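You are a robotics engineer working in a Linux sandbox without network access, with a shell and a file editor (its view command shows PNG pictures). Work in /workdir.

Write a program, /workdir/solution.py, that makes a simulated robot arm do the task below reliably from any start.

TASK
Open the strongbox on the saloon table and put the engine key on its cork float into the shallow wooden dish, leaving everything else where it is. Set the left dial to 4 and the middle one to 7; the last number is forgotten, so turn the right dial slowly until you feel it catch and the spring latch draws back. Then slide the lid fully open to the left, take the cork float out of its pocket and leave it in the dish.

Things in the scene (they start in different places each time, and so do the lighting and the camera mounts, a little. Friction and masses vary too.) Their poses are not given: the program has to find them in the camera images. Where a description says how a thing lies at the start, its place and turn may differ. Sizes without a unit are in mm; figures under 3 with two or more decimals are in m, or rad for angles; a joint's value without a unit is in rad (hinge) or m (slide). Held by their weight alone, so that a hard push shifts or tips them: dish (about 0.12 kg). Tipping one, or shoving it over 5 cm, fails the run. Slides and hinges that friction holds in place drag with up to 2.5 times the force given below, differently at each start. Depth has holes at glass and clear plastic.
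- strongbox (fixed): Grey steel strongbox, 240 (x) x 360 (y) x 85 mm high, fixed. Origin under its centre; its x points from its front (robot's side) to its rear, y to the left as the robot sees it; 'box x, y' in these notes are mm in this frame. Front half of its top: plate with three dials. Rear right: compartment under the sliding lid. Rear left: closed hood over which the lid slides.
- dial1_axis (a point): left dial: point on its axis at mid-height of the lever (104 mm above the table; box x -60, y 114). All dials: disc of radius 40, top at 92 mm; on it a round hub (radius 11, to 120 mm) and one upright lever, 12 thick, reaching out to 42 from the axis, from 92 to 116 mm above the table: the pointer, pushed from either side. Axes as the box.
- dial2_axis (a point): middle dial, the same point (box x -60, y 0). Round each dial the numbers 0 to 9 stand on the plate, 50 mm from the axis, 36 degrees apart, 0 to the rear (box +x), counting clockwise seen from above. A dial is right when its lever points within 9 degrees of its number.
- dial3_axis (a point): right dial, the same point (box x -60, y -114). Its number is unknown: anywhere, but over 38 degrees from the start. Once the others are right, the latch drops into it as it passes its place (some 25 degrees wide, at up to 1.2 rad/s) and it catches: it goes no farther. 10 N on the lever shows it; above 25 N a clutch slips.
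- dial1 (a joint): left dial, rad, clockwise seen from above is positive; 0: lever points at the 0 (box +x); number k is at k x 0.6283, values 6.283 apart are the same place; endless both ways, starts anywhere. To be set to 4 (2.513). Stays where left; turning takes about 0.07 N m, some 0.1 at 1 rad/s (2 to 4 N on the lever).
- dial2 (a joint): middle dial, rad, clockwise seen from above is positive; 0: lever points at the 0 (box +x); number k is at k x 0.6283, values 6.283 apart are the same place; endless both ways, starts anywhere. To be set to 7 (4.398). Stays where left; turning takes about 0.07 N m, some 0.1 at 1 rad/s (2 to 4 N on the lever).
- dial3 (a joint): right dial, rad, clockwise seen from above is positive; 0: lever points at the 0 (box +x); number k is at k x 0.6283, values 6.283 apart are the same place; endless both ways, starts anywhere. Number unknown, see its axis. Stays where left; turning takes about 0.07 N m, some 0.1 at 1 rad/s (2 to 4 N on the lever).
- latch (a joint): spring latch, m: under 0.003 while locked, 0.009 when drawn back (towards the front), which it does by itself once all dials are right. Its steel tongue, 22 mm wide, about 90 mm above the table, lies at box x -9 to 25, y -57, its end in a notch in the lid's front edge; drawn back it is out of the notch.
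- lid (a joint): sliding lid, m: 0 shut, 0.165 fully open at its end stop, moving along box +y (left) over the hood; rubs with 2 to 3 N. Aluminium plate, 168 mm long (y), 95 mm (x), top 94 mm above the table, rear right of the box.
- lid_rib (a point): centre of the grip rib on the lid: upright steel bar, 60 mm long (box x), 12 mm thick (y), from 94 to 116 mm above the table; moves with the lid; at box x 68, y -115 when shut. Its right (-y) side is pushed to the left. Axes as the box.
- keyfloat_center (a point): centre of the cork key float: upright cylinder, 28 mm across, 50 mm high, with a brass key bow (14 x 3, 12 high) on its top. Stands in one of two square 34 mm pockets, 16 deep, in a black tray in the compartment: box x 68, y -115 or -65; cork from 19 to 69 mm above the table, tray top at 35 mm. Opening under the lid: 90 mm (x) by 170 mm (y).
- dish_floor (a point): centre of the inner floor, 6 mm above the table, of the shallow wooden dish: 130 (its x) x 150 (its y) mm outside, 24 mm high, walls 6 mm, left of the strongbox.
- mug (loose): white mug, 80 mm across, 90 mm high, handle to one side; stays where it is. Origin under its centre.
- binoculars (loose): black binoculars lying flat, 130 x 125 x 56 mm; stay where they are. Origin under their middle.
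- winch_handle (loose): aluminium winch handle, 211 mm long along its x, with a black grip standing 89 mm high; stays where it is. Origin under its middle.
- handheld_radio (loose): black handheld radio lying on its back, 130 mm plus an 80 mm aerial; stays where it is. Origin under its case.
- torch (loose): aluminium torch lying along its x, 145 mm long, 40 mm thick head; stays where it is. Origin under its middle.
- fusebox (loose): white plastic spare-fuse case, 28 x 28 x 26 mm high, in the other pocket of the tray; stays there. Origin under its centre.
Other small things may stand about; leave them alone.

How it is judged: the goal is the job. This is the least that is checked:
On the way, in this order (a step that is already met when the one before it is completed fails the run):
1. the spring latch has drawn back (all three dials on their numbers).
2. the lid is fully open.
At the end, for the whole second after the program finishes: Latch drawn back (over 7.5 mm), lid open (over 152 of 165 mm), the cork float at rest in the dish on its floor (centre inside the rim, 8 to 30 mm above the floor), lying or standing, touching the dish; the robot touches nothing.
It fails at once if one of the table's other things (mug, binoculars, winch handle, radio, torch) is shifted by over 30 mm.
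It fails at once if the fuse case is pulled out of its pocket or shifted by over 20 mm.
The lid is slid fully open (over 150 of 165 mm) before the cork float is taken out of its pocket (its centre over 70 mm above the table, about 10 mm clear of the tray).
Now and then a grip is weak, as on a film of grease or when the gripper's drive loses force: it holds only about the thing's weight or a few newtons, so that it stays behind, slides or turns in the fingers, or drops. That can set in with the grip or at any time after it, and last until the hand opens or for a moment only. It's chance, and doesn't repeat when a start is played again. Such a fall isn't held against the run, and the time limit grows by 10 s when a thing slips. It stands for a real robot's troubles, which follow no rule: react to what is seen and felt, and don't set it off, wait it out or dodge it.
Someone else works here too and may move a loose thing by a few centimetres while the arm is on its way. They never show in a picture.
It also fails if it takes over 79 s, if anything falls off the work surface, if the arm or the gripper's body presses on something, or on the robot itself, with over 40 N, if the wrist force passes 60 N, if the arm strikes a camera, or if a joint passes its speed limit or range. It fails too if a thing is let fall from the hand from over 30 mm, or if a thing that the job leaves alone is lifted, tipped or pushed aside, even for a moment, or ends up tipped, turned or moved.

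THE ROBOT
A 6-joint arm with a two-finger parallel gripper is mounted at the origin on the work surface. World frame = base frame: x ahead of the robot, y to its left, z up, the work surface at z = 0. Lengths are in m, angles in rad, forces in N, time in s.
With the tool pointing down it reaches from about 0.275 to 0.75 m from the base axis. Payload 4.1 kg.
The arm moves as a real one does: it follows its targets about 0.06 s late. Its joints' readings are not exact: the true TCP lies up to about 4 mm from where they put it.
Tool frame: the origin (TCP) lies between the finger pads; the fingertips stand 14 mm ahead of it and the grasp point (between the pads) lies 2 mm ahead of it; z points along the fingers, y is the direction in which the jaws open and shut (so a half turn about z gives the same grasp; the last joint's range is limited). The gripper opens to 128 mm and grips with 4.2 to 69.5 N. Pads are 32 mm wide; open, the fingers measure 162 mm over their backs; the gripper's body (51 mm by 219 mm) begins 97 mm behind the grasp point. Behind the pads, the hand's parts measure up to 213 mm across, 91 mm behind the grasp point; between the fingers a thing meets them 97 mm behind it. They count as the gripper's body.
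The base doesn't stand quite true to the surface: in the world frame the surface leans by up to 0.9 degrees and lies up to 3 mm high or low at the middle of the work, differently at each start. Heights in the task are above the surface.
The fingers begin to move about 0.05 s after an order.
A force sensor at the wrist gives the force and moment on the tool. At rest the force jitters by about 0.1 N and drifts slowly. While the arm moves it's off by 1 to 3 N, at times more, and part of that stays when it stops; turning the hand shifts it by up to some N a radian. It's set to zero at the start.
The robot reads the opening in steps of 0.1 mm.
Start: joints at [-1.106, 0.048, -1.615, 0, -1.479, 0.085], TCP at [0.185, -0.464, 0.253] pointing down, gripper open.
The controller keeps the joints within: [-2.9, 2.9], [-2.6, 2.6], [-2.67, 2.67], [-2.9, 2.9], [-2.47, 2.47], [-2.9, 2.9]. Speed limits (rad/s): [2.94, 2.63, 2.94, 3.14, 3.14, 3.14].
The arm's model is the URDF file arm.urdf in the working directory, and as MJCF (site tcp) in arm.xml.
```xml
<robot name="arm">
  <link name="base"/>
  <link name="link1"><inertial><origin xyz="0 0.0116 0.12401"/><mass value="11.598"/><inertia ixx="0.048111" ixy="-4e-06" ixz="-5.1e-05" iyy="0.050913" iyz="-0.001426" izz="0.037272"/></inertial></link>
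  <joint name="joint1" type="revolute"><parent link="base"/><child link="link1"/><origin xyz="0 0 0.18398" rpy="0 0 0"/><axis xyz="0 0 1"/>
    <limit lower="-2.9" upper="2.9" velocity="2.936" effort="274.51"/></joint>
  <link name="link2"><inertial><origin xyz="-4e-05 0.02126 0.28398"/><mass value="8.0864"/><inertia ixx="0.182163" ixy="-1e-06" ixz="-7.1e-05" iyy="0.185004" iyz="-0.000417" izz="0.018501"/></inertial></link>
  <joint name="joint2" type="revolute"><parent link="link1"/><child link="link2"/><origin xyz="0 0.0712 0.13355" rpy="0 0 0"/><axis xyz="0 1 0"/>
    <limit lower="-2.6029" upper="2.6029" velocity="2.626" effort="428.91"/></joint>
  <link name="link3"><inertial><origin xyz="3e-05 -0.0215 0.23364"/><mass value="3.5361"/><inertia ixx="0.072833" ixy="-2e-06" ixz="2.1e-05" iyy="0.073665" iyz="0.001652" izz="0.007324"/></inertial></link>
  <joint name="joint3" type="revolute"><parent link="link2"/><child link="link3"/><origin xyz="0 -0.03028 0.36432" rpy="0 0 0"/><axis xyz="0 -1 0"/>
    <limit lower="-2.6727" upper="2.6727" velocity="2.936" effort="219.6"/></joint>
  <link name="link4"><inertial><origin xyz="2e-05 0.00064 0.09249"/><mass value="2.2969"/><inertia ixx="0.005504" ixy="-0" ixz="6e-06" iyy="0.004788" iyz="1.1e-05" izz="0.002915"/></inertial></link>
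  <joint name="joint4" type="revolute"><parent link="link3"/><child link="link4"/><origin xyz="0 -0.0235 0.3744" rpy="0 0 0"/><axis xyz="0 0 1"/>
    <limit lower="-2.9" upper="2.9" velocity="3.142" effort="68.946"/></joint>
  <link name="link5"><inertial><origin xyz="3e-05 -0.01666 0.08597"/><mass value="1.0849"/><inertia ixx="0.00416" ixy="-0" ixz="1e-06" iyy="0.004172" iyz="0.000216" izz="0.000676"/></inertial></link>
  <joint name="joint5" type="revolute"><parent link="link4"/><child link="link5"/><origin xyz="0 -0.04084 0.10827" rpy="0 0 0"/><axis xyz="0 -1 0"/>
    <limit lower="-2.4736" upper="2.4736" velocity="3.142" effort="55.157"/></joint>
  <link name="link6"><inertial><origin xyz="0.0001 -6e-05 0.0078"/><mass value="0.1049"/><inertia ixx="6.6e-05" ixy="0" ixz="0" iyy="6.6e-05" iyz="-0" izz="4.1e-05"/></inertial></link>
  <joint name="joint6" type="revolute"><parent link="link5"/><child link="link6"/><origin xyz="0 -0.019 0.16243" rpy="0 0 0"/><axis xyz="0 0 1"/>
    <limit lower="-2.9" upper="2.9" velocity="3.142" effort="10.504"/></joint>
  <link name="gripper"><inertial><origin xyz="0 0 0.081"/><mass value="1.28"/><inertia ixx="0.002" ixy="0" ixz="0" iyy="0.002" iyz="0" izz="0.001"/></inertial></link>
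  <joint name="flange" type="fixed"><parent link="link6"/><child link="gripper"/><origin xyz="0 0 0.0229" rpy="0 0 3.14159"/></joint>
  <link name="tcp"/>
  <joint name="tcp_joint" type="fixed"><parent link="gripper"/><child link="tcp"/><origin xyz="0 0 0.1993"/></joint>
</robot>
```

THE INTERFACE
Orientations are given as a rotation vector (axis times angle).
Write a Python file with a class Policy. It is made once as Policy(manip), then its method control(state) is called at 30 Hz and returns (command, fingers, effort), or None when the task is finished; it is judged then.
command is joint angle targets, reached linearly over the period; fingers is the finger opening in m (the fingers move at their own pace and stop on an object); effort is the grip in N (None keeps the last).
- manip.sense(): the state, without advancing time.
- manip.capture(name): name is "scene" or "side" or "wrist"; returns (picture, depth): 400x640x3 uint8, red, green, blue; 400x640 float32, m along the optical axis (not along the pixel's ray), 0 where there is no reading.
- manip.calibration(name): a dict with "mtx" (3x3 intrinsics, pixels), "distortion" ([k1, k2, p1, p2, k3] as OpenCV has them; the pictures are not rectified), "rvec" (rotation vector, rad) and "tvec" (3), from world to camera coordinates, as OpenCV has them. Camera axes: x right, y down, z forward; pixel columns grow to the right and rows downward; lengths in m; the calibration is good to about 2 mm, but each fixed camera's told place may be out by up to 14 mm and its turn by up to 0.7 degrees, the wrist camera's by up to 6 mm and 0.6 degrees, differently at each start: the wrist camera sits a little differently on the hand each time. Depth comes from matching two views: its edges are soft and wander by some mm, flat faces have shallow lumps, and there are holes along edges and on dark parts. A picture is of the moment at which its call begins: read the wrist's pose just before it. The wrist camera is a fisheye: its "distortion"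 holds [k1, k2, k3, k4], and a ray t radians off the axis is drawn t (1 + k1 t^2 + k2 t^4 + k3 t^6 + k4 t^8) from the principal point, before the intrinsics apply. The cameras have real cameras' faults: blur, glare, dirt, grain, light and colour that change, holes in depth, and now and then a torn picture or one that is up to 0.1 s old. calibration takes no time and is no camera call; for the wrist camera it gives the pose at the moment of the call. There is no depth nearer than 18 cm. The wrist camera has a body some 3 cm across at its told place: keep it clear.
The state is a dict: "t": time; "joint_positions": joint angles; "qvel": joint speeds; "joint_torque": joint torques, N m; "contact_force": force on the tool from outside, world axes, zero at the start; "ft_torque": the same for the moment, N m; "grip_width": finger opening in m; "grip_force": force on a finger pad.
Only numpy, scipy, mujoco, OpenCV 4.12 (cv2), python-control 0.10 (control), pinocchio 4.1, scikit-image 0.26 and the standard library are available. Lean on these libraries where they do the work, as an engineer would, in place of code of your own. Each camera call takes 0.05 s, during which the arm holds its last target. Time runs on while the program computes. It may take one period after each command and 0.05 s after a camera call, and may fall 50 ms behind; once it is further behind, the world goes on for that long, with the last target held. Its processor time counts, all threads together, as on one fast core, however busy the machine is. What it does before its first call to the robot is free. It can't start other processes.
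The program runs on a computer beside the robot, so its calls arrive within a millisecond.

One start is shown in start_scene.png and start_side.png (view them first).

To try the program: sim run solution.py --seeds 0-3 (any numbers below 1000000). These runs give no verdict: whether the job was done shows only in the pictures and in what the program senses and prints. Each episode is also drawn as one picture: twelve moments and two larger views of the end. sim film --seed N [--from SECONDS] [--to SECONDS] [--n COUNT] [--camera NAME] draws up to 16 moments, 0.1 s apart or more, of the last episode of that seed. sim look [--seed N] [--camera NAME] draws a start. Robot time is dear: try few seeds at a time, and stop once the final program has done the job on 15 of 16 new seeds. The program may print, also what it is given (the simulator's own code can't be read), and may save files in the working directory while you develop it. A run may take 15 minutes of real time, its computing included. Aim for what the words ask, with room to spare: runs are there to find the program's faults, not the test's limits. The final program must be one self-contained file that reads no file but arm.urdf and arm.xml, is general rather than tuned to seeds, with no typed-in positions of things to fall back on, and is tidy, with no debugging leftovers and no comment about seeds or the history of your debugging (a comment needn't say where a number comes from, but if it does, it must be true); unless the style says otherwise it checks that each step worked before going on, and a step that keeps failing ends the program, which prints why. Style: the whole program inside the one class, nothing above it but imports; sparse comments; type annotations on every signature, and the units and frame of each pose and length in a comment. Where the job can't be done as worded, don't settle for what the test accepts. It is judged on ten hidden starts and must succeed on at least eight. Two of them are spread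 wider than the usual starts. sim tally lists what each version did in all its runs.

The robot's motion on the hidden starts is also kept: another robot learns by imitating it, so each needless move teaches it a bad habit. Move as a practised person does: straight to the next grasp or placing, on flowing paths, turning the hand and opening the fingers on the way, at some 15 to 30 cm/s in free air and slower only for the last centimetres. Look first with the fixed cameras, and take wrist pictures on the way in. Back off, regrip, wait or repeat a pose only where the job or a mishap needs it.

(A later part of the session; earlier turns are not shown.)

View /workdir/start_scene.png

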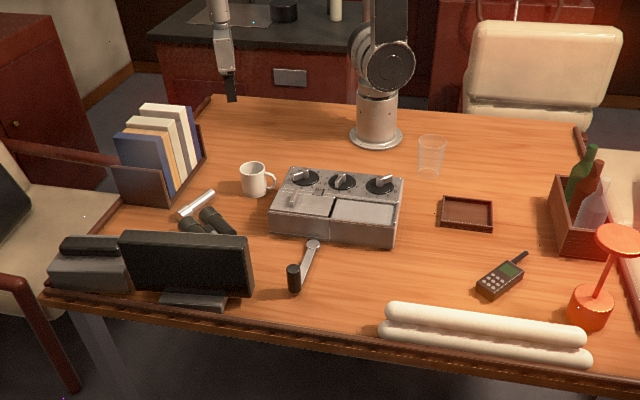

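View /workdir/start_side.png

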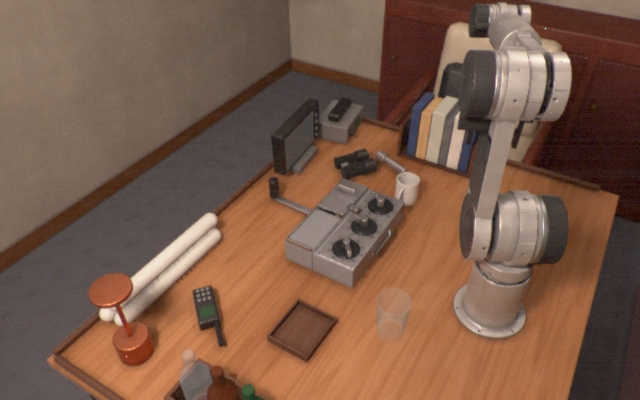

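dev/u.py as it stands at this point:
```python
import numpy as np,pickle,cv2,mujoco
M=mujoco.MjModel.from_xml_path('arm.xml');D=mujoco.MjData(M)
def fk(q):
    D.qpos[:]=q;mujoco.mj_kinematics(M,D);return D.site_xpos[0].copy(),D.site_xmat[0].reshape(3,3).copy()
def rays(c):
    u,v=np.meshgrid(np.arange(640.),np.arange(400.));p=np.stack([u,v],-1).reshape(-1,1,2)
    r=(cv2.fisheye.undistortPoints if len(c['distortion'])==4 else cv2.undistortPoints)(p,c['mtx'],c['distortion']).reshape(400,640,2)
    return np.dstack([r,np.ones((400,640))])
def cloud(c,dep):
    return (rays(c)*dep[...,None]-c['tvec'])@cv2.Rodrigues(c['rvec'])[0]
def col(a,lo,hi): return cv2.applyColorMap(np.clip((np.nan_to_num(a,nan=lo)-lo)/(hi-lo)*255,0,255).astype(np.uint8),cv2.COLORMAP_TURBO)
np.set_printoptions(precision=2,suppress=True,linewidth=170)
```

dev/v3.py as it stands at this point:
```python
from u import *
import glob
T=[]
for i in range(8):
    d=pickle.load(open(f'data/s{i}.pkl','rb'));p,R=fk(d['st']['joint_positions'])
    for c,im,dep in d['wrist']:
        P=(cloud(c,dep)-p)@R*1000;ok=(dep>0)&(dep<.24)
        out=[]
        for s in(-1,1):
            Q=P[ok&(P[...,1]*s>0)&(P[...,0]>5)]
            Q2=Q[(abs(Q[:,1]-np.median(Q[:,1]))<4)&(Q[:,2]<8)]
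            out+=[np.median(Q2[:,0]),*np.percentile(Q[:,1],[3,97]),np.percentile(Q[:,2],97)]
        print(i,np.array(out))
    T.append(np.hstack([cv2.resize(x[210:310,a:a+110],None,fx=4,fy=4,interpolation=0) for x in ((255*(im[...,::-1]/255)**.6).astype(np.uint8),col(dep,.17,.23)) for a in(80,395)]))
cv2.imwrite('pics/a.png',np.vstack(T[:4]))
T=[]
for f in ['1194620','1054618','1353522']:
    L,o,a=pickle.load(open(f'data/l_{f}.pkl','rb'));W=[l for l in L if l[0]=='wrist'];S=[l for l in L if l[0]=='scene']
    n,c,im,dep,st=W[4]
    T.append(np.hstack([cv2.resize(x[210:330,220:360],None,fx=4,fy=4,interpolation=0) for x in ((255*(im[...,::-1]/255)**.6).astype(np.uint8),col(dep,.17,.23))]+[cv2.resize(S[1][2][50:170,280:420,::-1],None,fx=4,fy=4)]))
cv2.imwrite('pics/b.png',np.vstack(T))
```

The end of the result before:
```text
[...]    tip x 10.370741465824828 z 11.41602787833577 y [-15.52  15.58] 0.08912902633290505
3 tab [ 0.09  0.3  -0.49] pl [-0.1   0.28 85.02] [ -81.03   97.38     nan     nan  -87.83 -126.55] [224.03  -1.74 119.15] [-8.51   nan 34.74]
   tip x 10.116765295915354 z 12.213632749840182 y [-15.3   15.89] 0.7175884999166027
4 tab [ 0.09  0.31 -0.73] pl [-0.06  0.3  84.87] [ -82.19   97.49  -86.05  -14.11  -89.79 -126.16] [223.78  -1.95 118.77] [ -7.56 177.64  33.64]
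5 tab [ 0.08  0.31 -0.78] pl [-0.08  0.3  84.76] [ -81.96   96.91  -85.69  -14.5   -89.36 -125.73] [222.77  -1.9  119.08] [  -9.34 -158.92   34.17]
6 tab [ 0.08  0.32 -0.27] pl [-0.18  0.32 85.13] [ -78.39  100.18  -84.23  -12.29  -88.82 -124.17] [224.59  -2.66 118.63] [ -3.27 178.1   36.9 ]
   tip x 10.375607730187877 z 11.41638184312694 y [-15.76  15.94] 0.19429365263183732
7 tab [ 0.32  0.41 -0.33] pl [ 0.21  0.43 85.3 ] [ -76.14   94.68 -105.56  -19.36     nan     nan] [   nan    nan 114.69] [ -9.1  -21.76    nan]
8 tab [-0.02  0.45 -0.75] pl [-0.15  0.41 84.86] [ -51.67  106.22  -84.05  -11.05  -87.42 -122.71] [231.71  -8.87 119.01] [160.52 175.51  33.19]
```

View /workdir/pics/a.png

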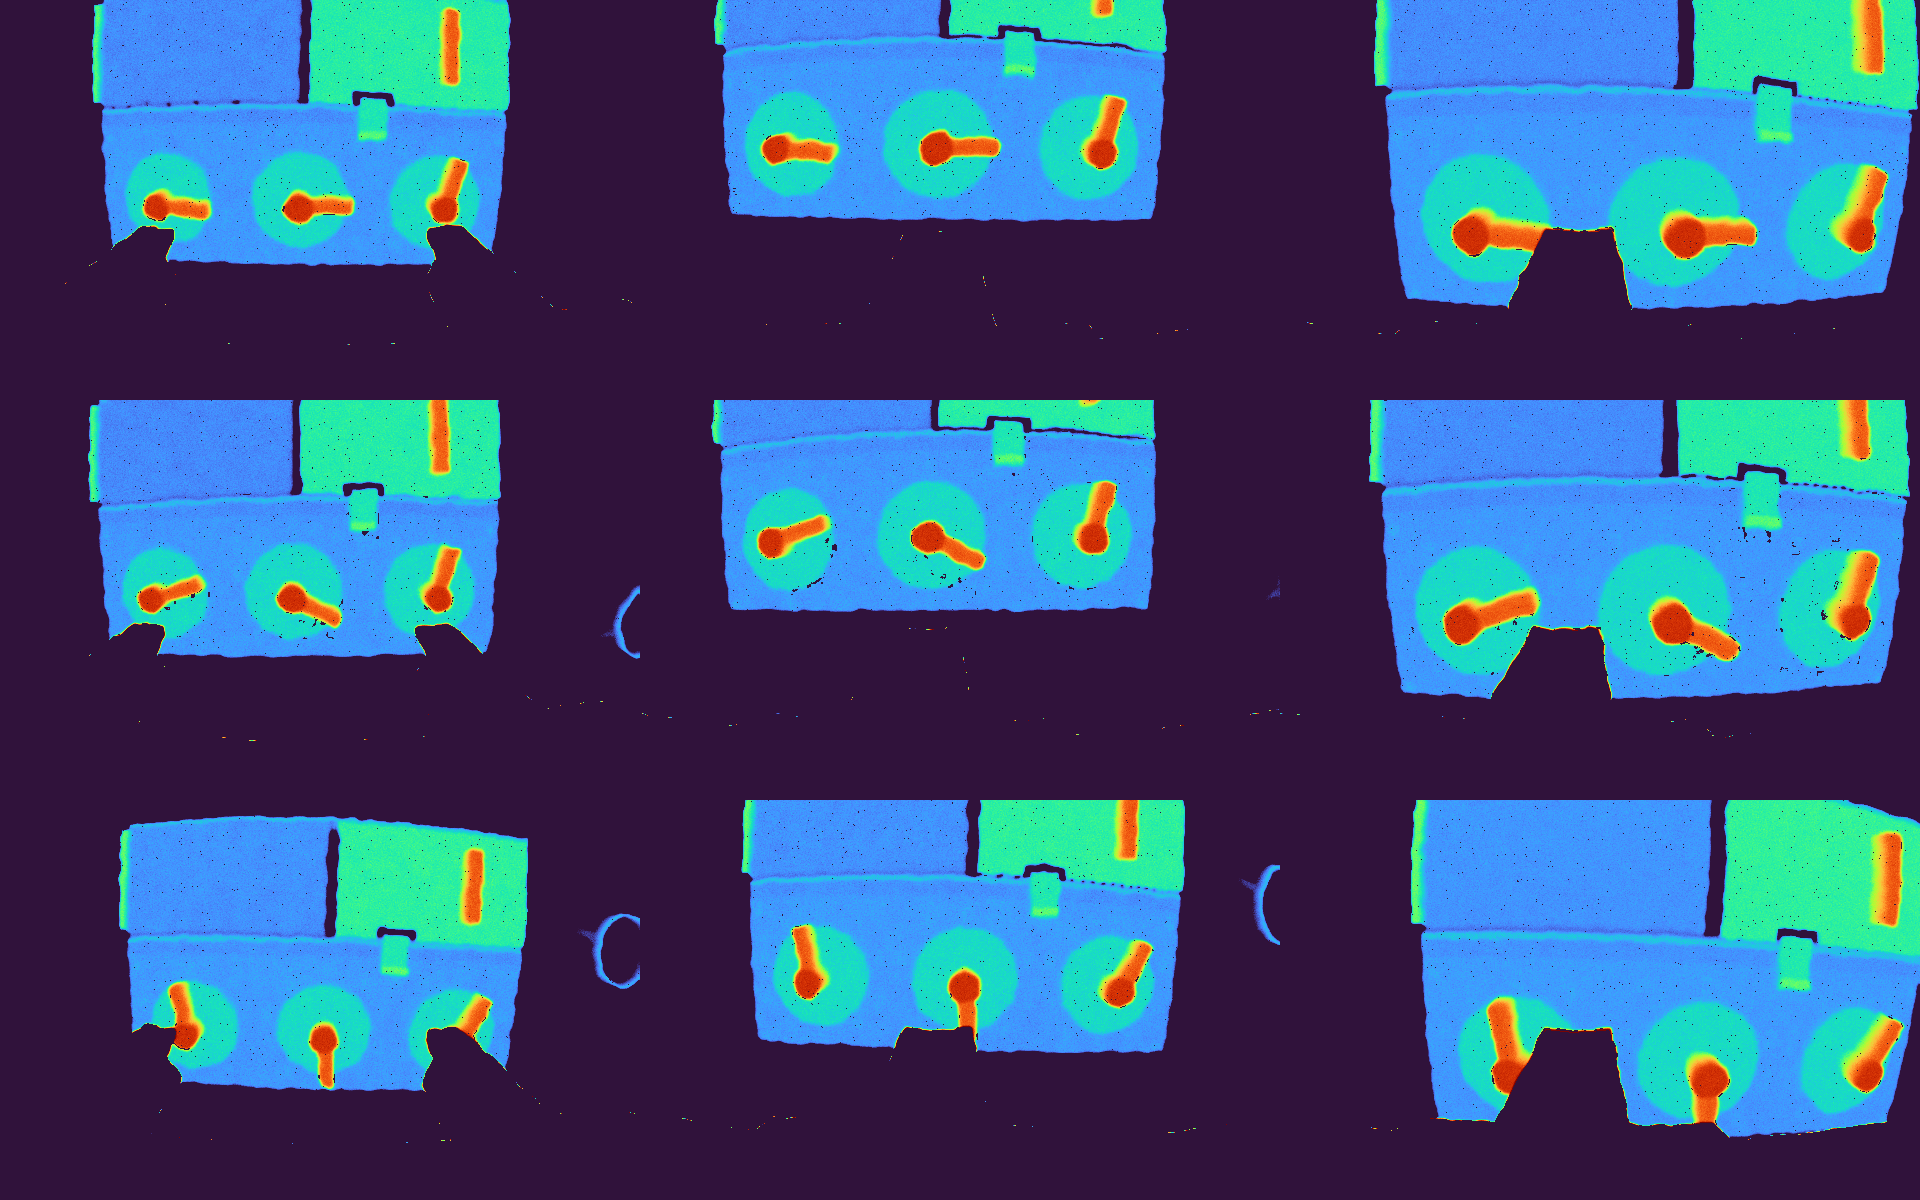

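```bash
cd /workdir; cat > dev/core.py <<'E'
from collections.abc import Callable, Generator, Sequence
from types import SimpleNamespace

import cv2
import mujoco
import numpy as np
from scipy import ndimage, optimize
from scipy.spatial.transform import Rotation


class Policy:
    TIP_AHEAD = 0.014
    TIP_HALF = np.array([0.015, 0.016])
    TIP_SEEN = np.array([0.0133, 0.0, 0.0115])
    PLATE_Z, DISC_Z, LEVER_Z, HUB_Z = 0.086, 0.092, 0.116, 0.120
    AXES = np.array([[-0.060, 0.114], [-0.060, 0.0], [-0.060, -0.114]])
    PERIOD = 1 / 30
    FAST, ACCEL = 0.28, 0.9

    def __init__(self, manip: object) -> None:
        cv2.setNumThreads(1)
        self.manip = manip
        self.model = mujoco.MjModel.from_xml_path("arm.xml")
        self.data = mujoco.MjData(self.model)
        self.rays = {}
        self.box_rot, self.box_pos = np.eye(3), np.zeros(3)
        self.mount_error = np.zeros(3)
        self.opening, self.effort = 0.0, 25.0
        self.tare = np.zeros(3)
        self.steps = self.job()

    def control(self, state: dict) -> tuple | None:
        self.state = state
        try:
            next(self.steps)
        except StopIteration:
            return None
        except RuntimeError as reason:
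            print(f"Stopped at {state['t']:.1f} s: {reason}")
            return None
        return self.joints, self.opening, self.effort

    def tcp(self, joints):
        self.data.qpos[:] = joints
        mujoco.mj_kinematics(self.model, self.data)
        return self.data.site_xpos[0].copy(), self.data.site_xmat[0].reshape(3, 3).copy()

    def pose_of(self, joints):
        place, turn = self.tcp(joints)
        tip = (place + self.TIP_AHEAD * turn[:, 2] - self.box_pos) @ self.box_rot
        across = turn[:, 0] @ self.box_rot
        return np.r_[tip, np.arctan2(across[1], across[0])]

    def aim(self, pose):
        goal_turn = self.box_rot @ Rotation.from_euler("xz", [np.pi, pose[3]]).as_matrix()
        goal = self.box_rot @ pose[:3] + self.box_pos - self.TIP_AHEAD * goal_turn[:, 2]
        joints, jacobian = self.joints.copy(), np.zeros((6, 6))
        for _ in range(3):
            place, turn = self.tcp(joints)
            mujoco.mj_comPos(self.model, self.data)
            mujoco.mj_jacSite(self.model, self.data, jacobian[:3], jacobian[3:], 0)
            error = np.r_[goal - place, Rotation.from_matrix(goal_turn @ turn.T).as_rotvec()]
            joints += np.linalg.solve(jacobian, error)
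        self.joints = joints

    def route(self, stops, speeds):
        """stops: poses; speeds per leg"""
        corners = np.vstack([self.pose_of(self.joints), stops])
        legs = np.diff(corners, axis=0)
        u = np.linspace(0, 1, 25)[1:, None]
        rows = [np.r_[corners[0], speeds[0]][None]]
        for i, speed in enumerate(speeds):
            start, corner = rows[-1][-1, :4], corners[i + 1]
            rows.append(np.c_[start + u * (corner - start), np.full(len(u), speed)])
        return np.vstack(rows)

    def timed(self, route):
        scaled = route[:, :4] * [1, 1, 1, 0.16]
        keep = np.r_[True, np.linalg.norm(np.diff(scaled, axis=0), axis=1) > 1e-7]
        route, steps = route[keep], np.diff(scaled[keep], axis=0)
        lengths = np.linalg.norm(steps, axis=1)
        bend = np.linalg.norm(np.diff(steps / lengths[:, None], axis=0), axis=1) / lengths[1:]
        speed = np.minimum(route[:, 4], np.r_[0, np.sqrt(self.ACCEL / (bend + 1e-6)), 0])
        reach = 2 * self.ACCEL * np.r_[0, np.cumsum(lengths)]
        speed = np.sqrt(np.min(speed**2 + np.abs(reach[:, None] - reach), axis=1))
        times = np.r_[0, np.cumsum(2 * lengths / (speed[1:] + speed[:-1]))]
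        ticks = np.arange(0, times[-1] + 2 * self.PERIOD, self.PERIOD)
        poses = np.column_stack([np.interp(ticks, times, column) for column in route[:, :4].T])
        return ndimage.uniform_filter1d(poses, 3, axis=0, mode="nearest")

    def look(self, name):
        told = self.manip.calibration(name)
        hand_turn = self.tcp(self.manip.sense()["joint_positions"])[1]
        colour, depth = self.manip.capture(name)
        if name not in self.rays:
            pixels = np.dstack(np.indices(depth.shape, np.float32)[::-1]).reshape(-1, 1, 2)
            lens = cv2.fisheye if name == "wrist" else cv2
            flat = lens.undistortPoints(pixels, told["mtx"], told["distortion"])
            self.rays[name] = cv2.convertPointsToHomogeneous(flat).reshape(*depth.shape, 3)
        turn = cv2.Rodrigues(told["rvec"])[0].T
        eye = -turn @ told["tvec"] - (hand_turn @ self.mount_error if name == "wrist" else 0)
        eye, turn = (eye - self.box_pos) @ self.box_rot, self.box_rot.T @ turn
        seen = self.rays[name] * np.where(depth > 0, depth, np.nan)[..., None]
        return SimpleNamespace(points=cv2.transform(seen, np.c_[turn, eye]), colour=colour, depth=depth, eye=eye, turn=turn)

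    @staticmethod
    def fit_plane(points, height, bands):
        design = np.c_[points[:, :2], np.ones(len(points))]
        plane = np.array([0, 0, height])
        for band in bands:
            near = np.abs(design @ plane - points[:, 2]) < band
            plane = np.linalg.lstsq(design[near], points[near, 2], rcond=None)[0]
        return plane

    def fingertip_seen(self, view):
        hand = cv2.morphologyEx((view.depth < 0.215).astype(np.uint8), cv2.MORPH_OPEN, np.ones((5, 5)))
        near = (hand > 0) & (view.depth > 0)
        core = cv2.erode(hand, np.ones((11, 11)))[near] > 0
        place, turn = self.tcp(self.state["joint_positions"])
        points = (np.vstack([view.eye, view.points[near]]) @ self.box_rot.T + self.box_pos - place) @ turn
        eye, points = points[0], points[1:]
        side = np.median(points[core, 0])
        face = eye + (points - eye) * (side - eye[0]) / (points[:, :1] - eye[0])
        end = np.percentile(face[:, 2], 95)
        edges = np.percentile(face[face[:, 2] > end - 0.012, 1], [4, 96])
        return np.array([side, edges.mean(), end])

    def fit_dials(self, view, dials):
        """returns shift xy, yaw, angles"""
        points = view.points[(view.points[..., 2] > 0.0875) & (view.points[..., 2] < 0.124)]
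        hubs, angles, rims, walls = [], [], [], []
        for axis in self.AXES[dials]:
            near = points[np.linalg.norm(points[:, :2] - axis, axis=1) < 0.055]
            top = near[near[:, 2] > 0.110]
            if len(top) < 300: return None
            hub = np.median(top[top[:, 2] > np.percentile(top[:, 2], 85) - 0.0015, :2], axis=0)
            radius = np.linalg.norm(points[:, :2] - hub, axis=1)
            lever = points[(radius > 0.02) & (radius < 0.046) & (points[:, 2] > 0.111), :2] - hub
            if len(lever) < 100: return None
            x, y = np.median(lever, axis=0)
            hubs.append(hub); angles.append(np.arctan2(-y, x))
            wall = points[(radius < 0.052) & (np.abs(points[:, 2] - 0.104) < 0.005)]
            rim = points[(np.abs(radius - 0.040) < 0.005) & (np.abs(points[:, 2] - 0.089) < 0.001)]
            def raised(p, z, n):
                share = np.linspace(0, 1, n)[:, None] * (z - p[:, 2]) / (view.eye[2] - p[:, 2])
                xy = p[:, :2] + share[..., None] * (view.eye[:2] - p[:, :2])
                return xy[..., 0] + 1j * xy[..., 1]
            walls.append(raised(wall[::1 + len(wall) // 300], self.LEVER_Z, 4)); rims.append(raised(rim[::1 + len(rim) // 300], self.DISC_Z, 2))
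        axes = self.AXES[dials] @ [1, 1j]
        def misfit(x):
            out = [[x[2] * (1.0 if len(dials) == 1 else 0.0)]]
            for axis, angle, wall, rim in zip(axes, x[3:], walls, rims):
                centre = x[0] + 1j * x[1] + axis * np.exp(1j * x[2])
                local = (wall - centre) * np.exp(1j * (angle - x[2]))
                lever = np.maximum(np.abs(local.real - 0.021) - 0.021, np.abs(local.imag) - 0.006)
                out += [np.minimum(lever, np.abs(local) - 0.011).min(axis=0), np.abs(rim - centre).min(axis=0) - 0.040]
            return np.concatenate(out)
        shift = np.mean(hubs - self.AXES[dials], axis=0)
        fit = optimize.least_squares(misfit, np.r_[shift, 0, angles], loss="soft_l1", f_scale=0.001, x_scale="jac", max_nfev=12, ftol=1e-4)
        self.q = np.median(np.abs(fit.fun))
        return fit.x

    def level(self, view):
        p = view.points[::3, ::3].reshape(-1, 3)
        p = p[(np.abs(p[:, 0] + 0.05) < 0.09) & (np.abs(p[:, 1]) < 0.2) & (np.abs(p[:, 2] - 0.09) < 0.03)]
        t = view.points[::6, ::6].reshape(-1, 3); t = t[np.abs(t[:, 2]) < 0.025]
        a, b, c = self.fit_plane(t, np.median(t[:, 2]), (0.008, 0.004, 0.002, 0.002))
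        self.move_frame(view, Rotation.from_rotvec([b, -a, 0]).as_matrix(), np.array([0, 0, c]))

    def move_frame(self, view, turn, shift):
        self.box_pos = self.box_pos + self.box_rot @ shift
        self.box_rot = self.box_rot @ turn
        view.points = cv2.transform(view.points, np.c_[turn.T, -turn.T @ shift])
        view.eye, view.turn = (view.eye - shift) @ turn, turn.T @ view.turn

    @staticmethod
    def height_map(points, corner, size, cell):
        shape = np.round(np.array(size) / cell).astype(int)
        points = points[np.isfinite(points[..., 2])]
        index = np.round((points[:, :2] - corner) / cell).astype(int)
        inside = np.all((index >= 0) & (index < shape), axis=1)
        heights = np.full(shape, -1, np.float32)
        np.maximum.at(heights.ravel(), np.ravel_multi_index(index[inside].T, shape), points[inside, 2])
        return np.where(heights > -1, heights, np.nan)

    @staticmethod
    def match(evidence, corner, cell, reach, yaws, pattern):
        n = round(reach / cell)
        x, y = np.mgrid[-n:n + 1, -n:n + 1] * cell
        best = (-np.inf, None)
        for yaw in yaws:
            c, s = np.cos(yaw), np.sin(yaw)
            scores = cv2.filter2D(evidence.astype(np.float32), -1, pattern(c * x + s * y, c * y - s * x).astype(np.float32), borderType=cv2.BORDER_CONSTANT)
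            _, score, _, place = cv2.minMaxLoc(scores)
            if score > best[0]:
                best = (score, np.r_[np.array(place[::-1]) * cell + corner, yaw])
        return best

    def find_box(self, points):
        corner, cell = np.array([0.15, -0.5]), 0.006
        h = self.height_map(points, corner, (0.75, 1.0), cell)
        evidence = ((h > 0.06) & (h < 0.135)) * 1.0 - (h < 0.04) - 0.5 * np.isnan(h)
        def pattern(x, y):
            edge = np.maximum(np.abs(x) - 0.123, np.abs(y) - 0.183)
            w = np.clip(-edge / cell, -1, 1) * (edge < 0.03)
            return w / np.abs(w).sum()
        s, p = self.match(evidence, corner, cell, 0.26, np.arange(-0.8, 0.81, 0.1), pattern)
        return self.match(evidence, corner, cell, 0.26, p[2] + np.linspace(-0.06, 0.06, 7), pattern)

    def find_dish(self, points, corner, size, cell, blur):
        h = self.height_map(points, corner, size, cell)
        evidence = np.nan_to_num(np.where(h > 0.032, 0, np.clip(h, 0, 0.02) - 0.006) / 0.014)
        def pattern(x, y):
            edge = np.maximum(np.abs(x) - 0.062, np.abs(y) - 0.072)
            rim, floor, table = np.abs(edge) < blur, edge < -2 * blur, np.abs(edge - 2 * blur - 0.006) < 0.006
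            return rim / rim.sum() - 0.5 * floor / floor.sum() - 0.5 * table / table.sum()
        return self.match(evidence, corner, cell, 0.125, np.arange(-1.5, 1.6, 0.125), pattern)

    def table_points(self, name):
        points = self.look(name).points.reshape(-1, 3)
        points = points[(np.abs(points[:, 0] - 0.5) < 0.4) & (np.abs(points[:, 1] - 0.1) < 0.65)]
        low = points[::10][points[::10, 2] < 0.06]
        a, b, c = self.fit_plane(low, np.median(low[:, 2]), (0.025, 0.015, 0.008, 0.005, 0.005))
        points[:, 2] -= a * points[:, 0] + b * points[:, 1] + c
        return points
E
cat > dev/t1.py <<'E'
from u import *
from core import Policy
import time
from scipy.spatial.transform import Rotation
class Fake:
    def calibration(s,n): return s.l[1]
    def capture(s,n): return s.l[2],s.l[3]
    def sense(s): return s.l[4]
Policy.job=lambda s:None
m=Fake()
for i in range(8):
    d=pickle.load(open(f'data/s{i}.pkl','rb'));P=Policy(m)
    for n in('scene','side'):
        m.l=(n,*d[n][0],d['st']);t=time.time();p=P.table_points(n);t1=time.time();s,b=P.find_box(p);t2=time.time();s2,dd=P.find_dish(p,np.array([.15,b[1]+.15]),(.7,.5),.004,.006)
        print(i,n,'%.2f'%s,b*[1000,1000,57.3],'%.2f'%s2,dd*[1000,1000,57.3],(dd-b)[:2]*1000,np.diff([t,t1,t2,time.time()]))
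for f in ['1194620','1054618','1353522']:
    L,o,a=pickle.load(open(f'data/l_{f}.pkl','rb'));W=[l for l in L if l[0]=='wrist']
    P=Policy(m);P.box_rot=Rotation.from_euler('z',a).as_matrix();P.box_pos=np.r_[o,0]
    for i in (3,7,4):
        m.l=W[i];P.state=W[i][4];v=P.look('wrist');print(P.fingertip_seen(v)*1000)
    P.mount_error=P.fingertip_seen(v)-P.TIP_SEEN;v=P.look('wrist');P.level(v);x=P.fit_dials(v,[0,1,2]);P.move_frame(v,Rotation.from_euler('z',x[2]).as_matrix(),np.r_[x[:2],0]);print(P.box_pos*1000)
    for i in range(1,9):
        m.l=W[i];t=time.time();v=P.look('wrist');x=P.fit_dials(v,[0,1,2]);t=time.time()-t
        print(i,None if x is None else x*np.r_[1000,1000,[57.3]*4],'%.2f %.3f'%(P.q*1000,t),[None if (y:=P.fit_dials(v,[k])) is None else y[[0,1,3]]*[1000,1000,57.3] for k in range(3)])
E
python3 dev/t1.py | sed 's/array//g'
```

```text
0 scene 0.81 [594.   100.   -11.46] 0.50 [522.   474.    -7.16] [-72. 374.] [0.03 0.04 0.04]
0 side 0.82 [588.   100.   -10.31] 0.63 [526.   470.    -7.16] [-62. 370.] [0.02 0.04 0.04]
1 scene 0.80 [540.   -14.     1.15] 0.48 [418.   348.     7.16] [-122.  362.] [0.02 0.04 0.04]
1 side 0.80 [516.    -8.    -1.15] 0.61 [402.   342.     7.16] [-114.  350.] [0.02 0.04 0.04]
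2 scene 0.77 [474.   -92.   -11.46] 0.50 [406.   302.     7.16] [-68. 394.] [0.02 0.04 0.04]
2 side 0.80 [492.   -92.   -11.46] 0.61 [434.   298.     7.16] [-58. 390.] [0.02 0.04 0.03]
3 scene 0.80 [504.   -14.    -6.88] 0.45 [454.   344.    -7.16] [-50. 358.] [0.02 0.04 0.04]
3 side 0.80 [498.   -14.    -6.88] 0.68 [458.   344.    -7.16] [-40. 358.] [0.02 0.04 0.04]
4 scene 0.80 [516.    16.    11.46] 0.38 [422.   450.    -7.16] [-94. 434.] [0.02 0.04 0.04]
4 side 0.82 [522.    22.    11.46] 0.62 [438.   448.    -7.16] [-84. 426.] [0.02 0.04 0.04]
5 scene 0.79 [510.   -20.    -9.17] 0.42 [390.   418.     7.16] [-120.  438.] [0.02 0.04 0.04]
5 side 0.80 [504.    -2.   -10.31] 0.70 [394.   428.     7.16] [-110.  430.] [0.02 0.04 0.03]
6 scene 0.81 [588.    34.   -12.61] 0.48 [450.   396.    -7.16] [-138.  362.] [0.02 0.04 0.04]
6 side 0.80 [576.    52.   -13.75] 0.67 [450. 406.   0.] [-126.  354.] [0.02 0.04 0.04]
7 scene 0.80 [528.   -38.    -2.29] 0.49 [382. 312.   0.] [-146.  350.] [0.02 0.04 0.04]
7 side 0.81 [534.   -32.    -3.44] 0.64 [398. 310.   0.] [-136.  342.] [0.02 0.04 0.03]
[10.74  1.07 10.19]
[10.79  0.73 10.04]
[10.8   0.98  9.87]
[591.54  99.38   5.16]
1 [-0.33  0.05 -0.07 95.93 87.95 17.43] 0.67 0.015 [([-0.43, -0.14, 95.51]), ([ 0.03,  0.36, 88.83]), ([-0.72,  0.15, 17.41])]
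2 [-0.08  0.04 -0.09 96.58 88.9  17.6 ] 0.66 0.014 [([ 0.06,  0.12, 96.59]), ([ 0.02,  0.01, 89.28]), ([-0.33,  0.24, 17.84])]
3 [-0.09 -0.12 -0.19 96.89 88.48 17.1 ] 0.65 0.014 [([ 0.36, -0.3 , 97.5 ]), ([-0.27,  0.2 , 88.2 ]), ([-0.39,  0.27, 17.71])]
4 [-0.01  0.02  0.01 95.17 88.32 16.98] 0.67 0.012 [([-0.01,  0.03, 95.26]), ([-0.02,  0.24, 88.33]), ([ 0.04, -0.21, 16.56])]
5 [ 0.2  -0.31  0.01 96.08 88.9  17.69] 0.56 0.014 [([ 0.12, -0.08, 95.85]), ([ 0.34, -0.35, 89.18]), ([ 0.17, -0.43, 17.42])]
6 [ 0.41 -0.64 -0.   96.33 89.62 17.29] 0.63 0.020 [([ 0.43, -1.04, 96.45]), ([ 0.13, -0.21, 88.84]), ([ 0.52, -0.6 , 17.46])]
7 None 0.62 0.006 [([ 0.84, -2.42, 95.84]), None, None]
8 [ 1.97  0.77 -0.02 97.36 89.7  17.59] 0.59 0.019 [([ 2.04,  0.71, 97.49]), ([ 1.89,  0.71, 89.32]), ([ 1.95,  0.88, 17.8 ])]
[12.03 -4.97  7.77]
[12.23 -5.    8.57]
[12.2  -5.07  7.12]
[519.78 -11.9   -0.84]
1 [ -0.35   0.02   0.02  73.21 116.43  15.08] 0.62 0.013 [([-0.52, -0.51, 72.68]), ([ -0.14,   0.25, 116.58]), ([-0.48,  0.09, 15.15])]
2 [ -0.11  -0.13  -0.08  73.73 116.76  15.95] 0.73 0.013 [([ 0.04, -0.6 , 73.51]), ([ -0.08,   0.02, 116.89]), ([-0.29,  0.34, 16.97])]
3 [ -0.27  -0.03  -0.02  73.42 116.81  16.1 ] 0.64 0.013 [([-0.08, -0.27, 73.56]), ([ -0.63,   0.12, 115.96]), ([-0.13,  0.05, 16.31])]
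4 [ -0.    -0.    -0.    72.81 117.24  14.69] 0.67 0.011 [([ 0.11, -0.59, 72.63]), ([ -0.13,  -0.  , 117.01]), ([ 0.08,  0.32, 15.39])]
5 [  0.23   0.27   0.09  72.62 116.27  15.69] 0.71 0.013 [([ 0.11,  0.01, 72.64]), ([  0.08,  -0.05, 116.1 ]), ([ 0.45,  0.38, 16.04])]
6 [  0.59  -0.07   0.05  73.6  116.62  14.08] 0.60 0.016 [([ 0.52, -0.55, 73.42]), ([  0.35,   0.14, 115.78]), ([ 0.77,  0.08, 14.47])]
7 None 0.68 0.006 [([ 2.74, -2.03, 74.34]), None, None]
8 [  1.42   2.14   0.03  74.6  117.22  15.84] 0.69 0.017 [([ 1.51,  1.17, 74.01]), ([  1.4 ,   2.05, 117.23]), ([ 1.42,  2.53, 16.58])]
[10.37  0.16  9.87]
[10.38  0.15 11.21]
[10.12  0.27 11.96]
[ 470.81 -106.5    -0.39]
1 None 0.74 0.009 [([ 0.04, -0.03, -9.8 ]), ([  0.09,   0.35, 174.01]), None]
2 [  0.04   0.32   0.17  -8.25 174.42  29.62] 0.68 0.013 [([-0.8 , -0.72, -9.88]), ([  0.16,   0.14, 174.34]), ([ 0.24,  0.68, 30.32])]
3 None 0.61 0.006 [([ 0.17, -0.06, -9.24]), None, ([ 0.41,  0.53, 29.79])]
4 [  0.     0.01  -0.    -9.31 175.94  29.15] 0.74 0.015 [([ 0.19, -0.06, -9.51]), ([ -0.25,   0.15, 175.61]), ([ 0.16, -0.08, 29.11])]
5 None 0.71 0.008 [([ 0.08,  0.52, -8.4 ]), None, ([ 0.35,  0.59, 30.36])]
6 [ -0.01   0.66   0.01  -9.09 174.93  29.94] 0.54 0.016 [([ -0.12,   0.11, -10.14]), ([ -0.03,   0.83, 174.48]), ([-0.06,  0.85, 30.21])]
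7 None 0.66 0.007 [([ 2.65, -0.85, -9.93]), ([-21.18,  -2.86,  -8.99]), None]
8 [  0.4    2.63   0.17  -8.24 171.83  29.64] 0.58 0.016 [([ 0.07,  2.53, -8.26]), ([  0.33,   2.26, 172.12]), ([ 0.76,  2.57, 29.71])]
```

```bash
cd /workdir; ls dev data | head -40; sed -i 's/0.0133, 0.0, 0.0115/0.0153, 0.0, 0.0115/' dev/core.py; cat dev/core.py - > dev/touch.py <<'E'

    def go(self, stops, speeds, lim=None):
        for p in self.timed(self.route(np.array(stops, float), speeds)):
            self.aim(p); yield
            f = self.state['contact_force'] - self.tare
            self.tr.append(np.r_[p[:3]*1000, self.pose_of(self.state['joint_positions'])[:3]*1000, f @ self.box_rot])
            if lim and np.linalg.norm(f) > lim: break
        for _ in range(6):
            yield
            self.tr.append(np.r_[p[:3]*1000, self.pose_of(self.state['joint_positions'])[:3]*1000, (self.state['contact_force'] - self.tare) @ self.box_rot])

    def job(self):
        np.set_printoptions(precision=2, suppress=True, linewidth=170)
        self.joints = self.state['joint_positions']; self.tr = []
        b = np.mean([self.find_box(self.table_points(n))[1] for n in ('scene', 'side')], axis=0)
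        self.box_rot = Rotation.from_euler('z', b[2]).as_matrix(); self.box_pos = np.r_[b[:2], 0]
        yield from self.go([[-.1, .05, .185, 0]], [.28])
        v = self.look('wrist'); self.mount_error = self.fingertip_seen(v) - self.TIP_SEEN
        v = self.look('wrist'); self.level(v); x = self.fit_dials(v, [0, 1, 2])
        self.move_frame(v, Rotation.from_euler('z', x[2]).as_matrix(), np.r_[x[:2], 0])
        print(self.mount_error * 1000, self.box_pos * 1000, x[3:] * 57.3, self.state['grip_width'])
        # hub top, then hub sides
        yield from self.go([[-.06, .114+.008, .128, 0]], [.1]); self.tare = self.state['contact_force']
        yield from self.go([[-.06, .114+.008, .11, 0]], [.006], 4); print(np.array(self.tr[-14:]))
        yield from self.go([[-.06, .114, .135, 0]], [.1])
        for d in ([1, 0], [-1, 0], [0, 1], [0, -1]):
            d = np.array(d); k = np.argmin([np.cos(a) * d[0] - np.sin(a) * d[1] for a in x[3:]])
            if np.cos(x[3+k]) * d[0] - np.sin(x[3+k]) * d[1] > .1: continue
            s = self.AXES[k] + d * .035
            yield from self.go([[*s, .135, 0]], [.15]); yield from self.go([[*s, .105, 0]], [.06], 8); self.tare = self.state['contact_force']
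            yield from self.go([[*(s - d * .015), .105, 0]], [.006], 4)
            T = np.array(self.tr[-14:]); print(d, k, '\n', np.array([(T[:, :2] - self.AXES[k] * 1000) @ d - 11, (T[:, 3:5] - self.AXES[k] * 1000) @ d - 11, T[:, 6:8] @ d]))
            yield from self.go([[*s, .105, 0], [*s, .135, 0]], [.1, .1])
E
sim run dev/touch.py --seeds 2-4
```

```text
data:
l_1054618.pkl
l_1194620.pkl
l_1353522.pkl
s0.pkl
s1.pkl
s2.pkl
s3.pkl
s4.pkl
s5.pkl
s6.pkl
s7.pkl

dev:
cap.py
core.py
look.py
t1.py
u.py
v.py
v2.py
v3.py
v4.py
seed 2: ran (27.63 s, 0.07 s of it while the program computed)
  peaks (forces smoothed over 0.04 s; joint_speed as a share of its limit): {'wrist_N': 12.81, 'joint_speed': 0.25}
  printed:
    [-5.07  0.59  0.33] [ 472.78 -106.38   -0.23] [ -8.14 172.66  29.48] 0.000393
    [[-60.   122.   121.15 -59.98 121.97 121.49   0.31  -0.13  -0.02]
     [-60.   122.   120.95 -59.99 121.97 121.28  -0.01   0.06  -0.25]
     [-60.   122.   120.75 -59.99 121.97 121.08   0.08  -0.08  -0.18]
     [-60.   122.   120.55 -59.99 121.97 120.88  -0.17   0.07  -0.17]
     [-60.   122.   120.35 -59.99 121.96 120.68  -0.24   0.13   0.09]
     [-60.   122.   120.15 -59.99 121.96 120.48  -0.2    0.15   0.27]
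     [-60.   122.   119.95 -59.99 121.96 120.29  -0.44  -0.03   2.66]
     [-60.   122.   119.75 -59.99 121.95 120.22  -1.43  -0.22  10.39]
     [-60.   122.   119.75 -59.98 121.95 120.2   -1.95  -0.22  12.76]
     [-60.   122.   119.75 -59.98 121.95 120.21  -1.81  -0.29  12.66]
     [-60.   122.   119.75 -59.98 121.95 120.2   -1.97  -0.23  12.7 ]
     [-60.   122.   119.75 -59.97 121.95 120.21  -2.09  -0.36  12.83]
     [-60.   122.   119.75 -59.98 121.95 120.21  -1.96  -0.44  12.72]
     [-60.   122.   119.75 -59.97 121.95 120.21  -1.93  -0.33  12.9 ]]
    [1 0] 1 
     [[15.22 15.02 14.82 14.62 14.42 14.22 14.02 13.82 13.82 13.82 13.82 13.82 13.82 13.82]
     [15.57 15.37 15.17 14.98 14.95 14.97 14.94 14.92 14.9  14.88 14.88 14.87 14.87 14.87]
     [ 0.15  0.04  0.01  0.57  1.75  2.69  3.37  4.3   5.33  6.42  6.67  6.49  6.5   6.45]]
    [-1  0] 0 
     [[16.03 15.83 15.63 15.43 15.23 15.03 14.83 14.63 14.63 14.63 14.63 14.63 14.63 14.63]
     [16.33 16.13 15.93 15.73 15.53 15.32 15.19 15.14 15.14 15.13 15.13 15.13 15.14 15.14]
     [-0.01  0.14  0.04 -0.01  0.18  0.61  2.37  5.44  5.67  6.56  6.75  6.69  6.79  6.64]]
    [0 1] 2 
     [[17.63 17.43 17.23 17.03 16.83 16.63 16.43 16.23 16.23 16.23 16.23 16.23 16.23 16.23]
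     [17.96 17.76 17.56 17.36 17.17 17.05 17.05 17.01 16.98 16.97 16.98 16.97 16.97 16.97]
     [-0.12 -0.06 -0.15 -0.09 -0.1   2.79  3.47  4.77  5.75  6.38  6.45  6.55  6.41  6.55]]
    [ 0 -1] 0 
     [[16.43 16.23 16.03 15.83 15.63 15.43 15.23 15.03 15.03 15.03 15.03 15.03 15.03 15.03]
     [16.82 16.62 16.39 16.16 15.96 15.76 15.6  15.46 15.35 15.35 15.37 15.37 15.36 15.37]
     [ 0.28  0.23  0.02 -0.04 -0.1   0.92  2.53  4.32  6.27  6.29  6.05  6.24  6.12  6.22]]
seed 3: ran (22.3 s, 0.07 s of it while the program computed)
  peaks (forces smoothed over 0.04 s; joint_speed as a share of its limit): {'wrist_N': 12.34, 'joint_speed': 0.26}; upsets: ['dish was moved 25 mm at 3.6 s']
  printed:
    [-0.59  0.5  -2.9 ] [496.14 -11.48  -2.94] [-66.88  31.41  48.55] 0.000393
    [[-60.   122.   120.95 -60.   121.99 121.28   0.52   0.74   0.55]
     [-60.   122.   120.75 -59.99 121.98 121.08   0.42   1.02   0.43]
     [-60.   122.   120.55 -59.99 121.99 120.88   0.55   0.76   0.75]
     [-60.   122.   120.35 -59.99 121.98 120.68   0.56   0.87   0.64]
     [-60.   122.   120.15 -59.99 121.98 120.49   0.76   0.75   0.25]
     [-60.   122.   119.95 -59.99 121.98 120.28   0.89   0.65   0.32]
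     [-60.   122.   119.75 -59.98 121.97 120.09   0.44   0.93   3.17]
     [-60.   122.   119.55 -59.95 121.95 120.02  -1.28   1.86   9.96]
     [-60.   122.   119.55 -59.93 121.94 120.01  -1.46   1.96  12.08]
     [-60.   122.   119.55 -59.94 121.95 120.    -1.7    1.9   12.29]
     [-60.   122.   119.55 -59.94 121.94 119.99  -1.96   1.63  12.28]
     [-60.   122.   119.55 -59.94 121.94 120.    -1.74   1.74  12.44]
     [-60.   122.   119.55 -59.93 121.94 120.    -1.99   1.69  12.26]
     [-60.   122.   119.55 -59.94 121.95 120.    -1.81   1.58  12.29]]
    [-1  0] 1 
     [[15.63 15.43 15.23 15.03 14.83 14.63 14.43 14.23 14.23 14.23 14.23 14.23 14.23 14.23]
     [15.95 15.75 15.55 15.35 15.15 14.95 14.76 14.67 14.67 14.67 14.65 14.65 14.65 14.65]
     [-0.09 -0.15  0.33 -0.03  0.37  0.26  0.54  3.82  4.69  5.35  5.98  5.72  5.65  5.65]]
    [0 1] 2 
     [[15.83 15.63 15.43 15.23 15.03 14.83 14.63 14.43 14.43 14.43 14.43 14.43 14.43 14.43]
     [16.15 15.94 15.74 15.53 15.37 15.33 15.3  15.25 15.23 15.21 15.21 15.21 15.21 15.22]
     [ 0.25  0.1  -0.13 -0.33  0.8   2.17  3.1   4.27  5.25  6.1   6.11  6.15  6.04  6.08]]
    [ 0 -1] 0 
     [[18.03 17.83 17.63 17.43 17.23 17.03 16.83 16.63 16.63 16.63 16.63 16.63 16.63 16.63]
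     [18.36 18.15 17.96 17.76 17.56 17.38 17.22 17.1  17.04 17.03 17.02 17.03 17.03 17.03]
     [ 0.35  0.48  0.53  0.48  0.46  1.46  3.04  4.64  5.22  5.7   5.79  5.96  5.84  5.82]]
seed 4: ran (24.2 s, 0.07 s of it while the program computed)
  peaks (forces smoothed over 0.04 s; joint_speed as a share of its limit): {'wrist_N': 10.79, 'joint_speed': 0.25}
  printed:
    [-0.13 -0.8   4.01] [517.9   16.41   3.18] [ 81.92 -68.39  65.85] 0.000393
    [[-60.   122.   122.15 -60.01 122.   122.48   0.3    0.22  -0.36]
     [-60.   122.   121.95 -60.   122.01 122.27   0.35   0.47   0.05]
     [-60.   122.   121.75 -60.01 122.01 122.06   0.4    0.6   -0.1 ]
     [-60.   122.   121.55 -60.   122.   121.87   0.36   0.46  -0.09]
     [-60.   122.   121.35 -60.01 122.   121.67   0.16   0.18  -0.11]
     [-60.   122.   121.15 -60.01 122.   121.47   0.28   0.17   0.1 ]
     [-60.   122.   120.95 -60.01 122.01 121.27   0.35   0.12  -0.07]
     [-60.   122.   120.75 -59.98 122.   121.13  -0.64   0.26   5.42]
     [-60.   122.   120.75 -59.97 121.99 121.09  -1.12   0.19  10.09]
     [-60.   122.   120.75 -59.98 122.   121.07  -1.17   0.24  10.6 ]
     [-60.   122.   120.75 -59.97 121.99 121.08  -1.13   0.24  10.3 ]
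     [-60.   122.   120.75 -59.97 121.99 121.07  -1.16   0.22  10.57]
     [-60.   122.   120.75 -59.97 121.99 121.08  -1.24   0.41  10.55]
     [-60.   122.   120.75 -59.97 121.99 121.08  -1.16   0.25  10.36]]
    [-1  0] 2 
     [[16.23 16.03 15.83 15.63 15.43 15.23 15.03 14.83 14.83 14.83 14.83 14.83 14.83 14.83]
     [16.48 16.29 16.1  15.9  15.72 15.61 15.6  15.57 15.56 15.55 15.55 15.55 15.55 15.55]
     [-0.06  0.37  0.41 -0.09 -0.22  1.42  2.1   3.34  4.63  5.42  5.89  5.69  5.64  5.6 ]]
    [0 1] 0 
     [[17.23 17.03 16.83 16.63 16.43 16.23 16.03 15.83 15.83 15.83 15.83 15.83 15.83 15.83]
     [17.64 17.44 17.25 17.05 16.85 16.66 16.48 16.35 16.29 16.31 16.31 16.31 16.31 16.3 ]
     [ 0.41  0.61  0.35  0.3   0.18  0.39  2.16  5.37  7.64  7.08  7.06  6.97  7.1   6.98]]
    [ 0 -1] 1 
     [[16.63 16.43 16.23 16.03 15.83 15.63 15.43 15.23 15.23 15.23 15.23 15.23 15.23 15.23]
     [17.06 16.86 16.66 16.47 16.27 16.08 15.92 15.8  15.78 15.76 15.75 15.75 15.75 15.76]
     [-0.17 -0.44 -0.2  -0.3  -0.38  0.47  2.49  4.34  5.15  5.54  5.75  5.64  5.43  5.74]]
seed 2 drawn, picture: /workdir/pics/film_14_2.png
seed 3 drawn, picture: /workdir/pics/film_14_3.png
seed 4 drawn, picture: /workdir/pics/film_14_4.png
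3 run
```

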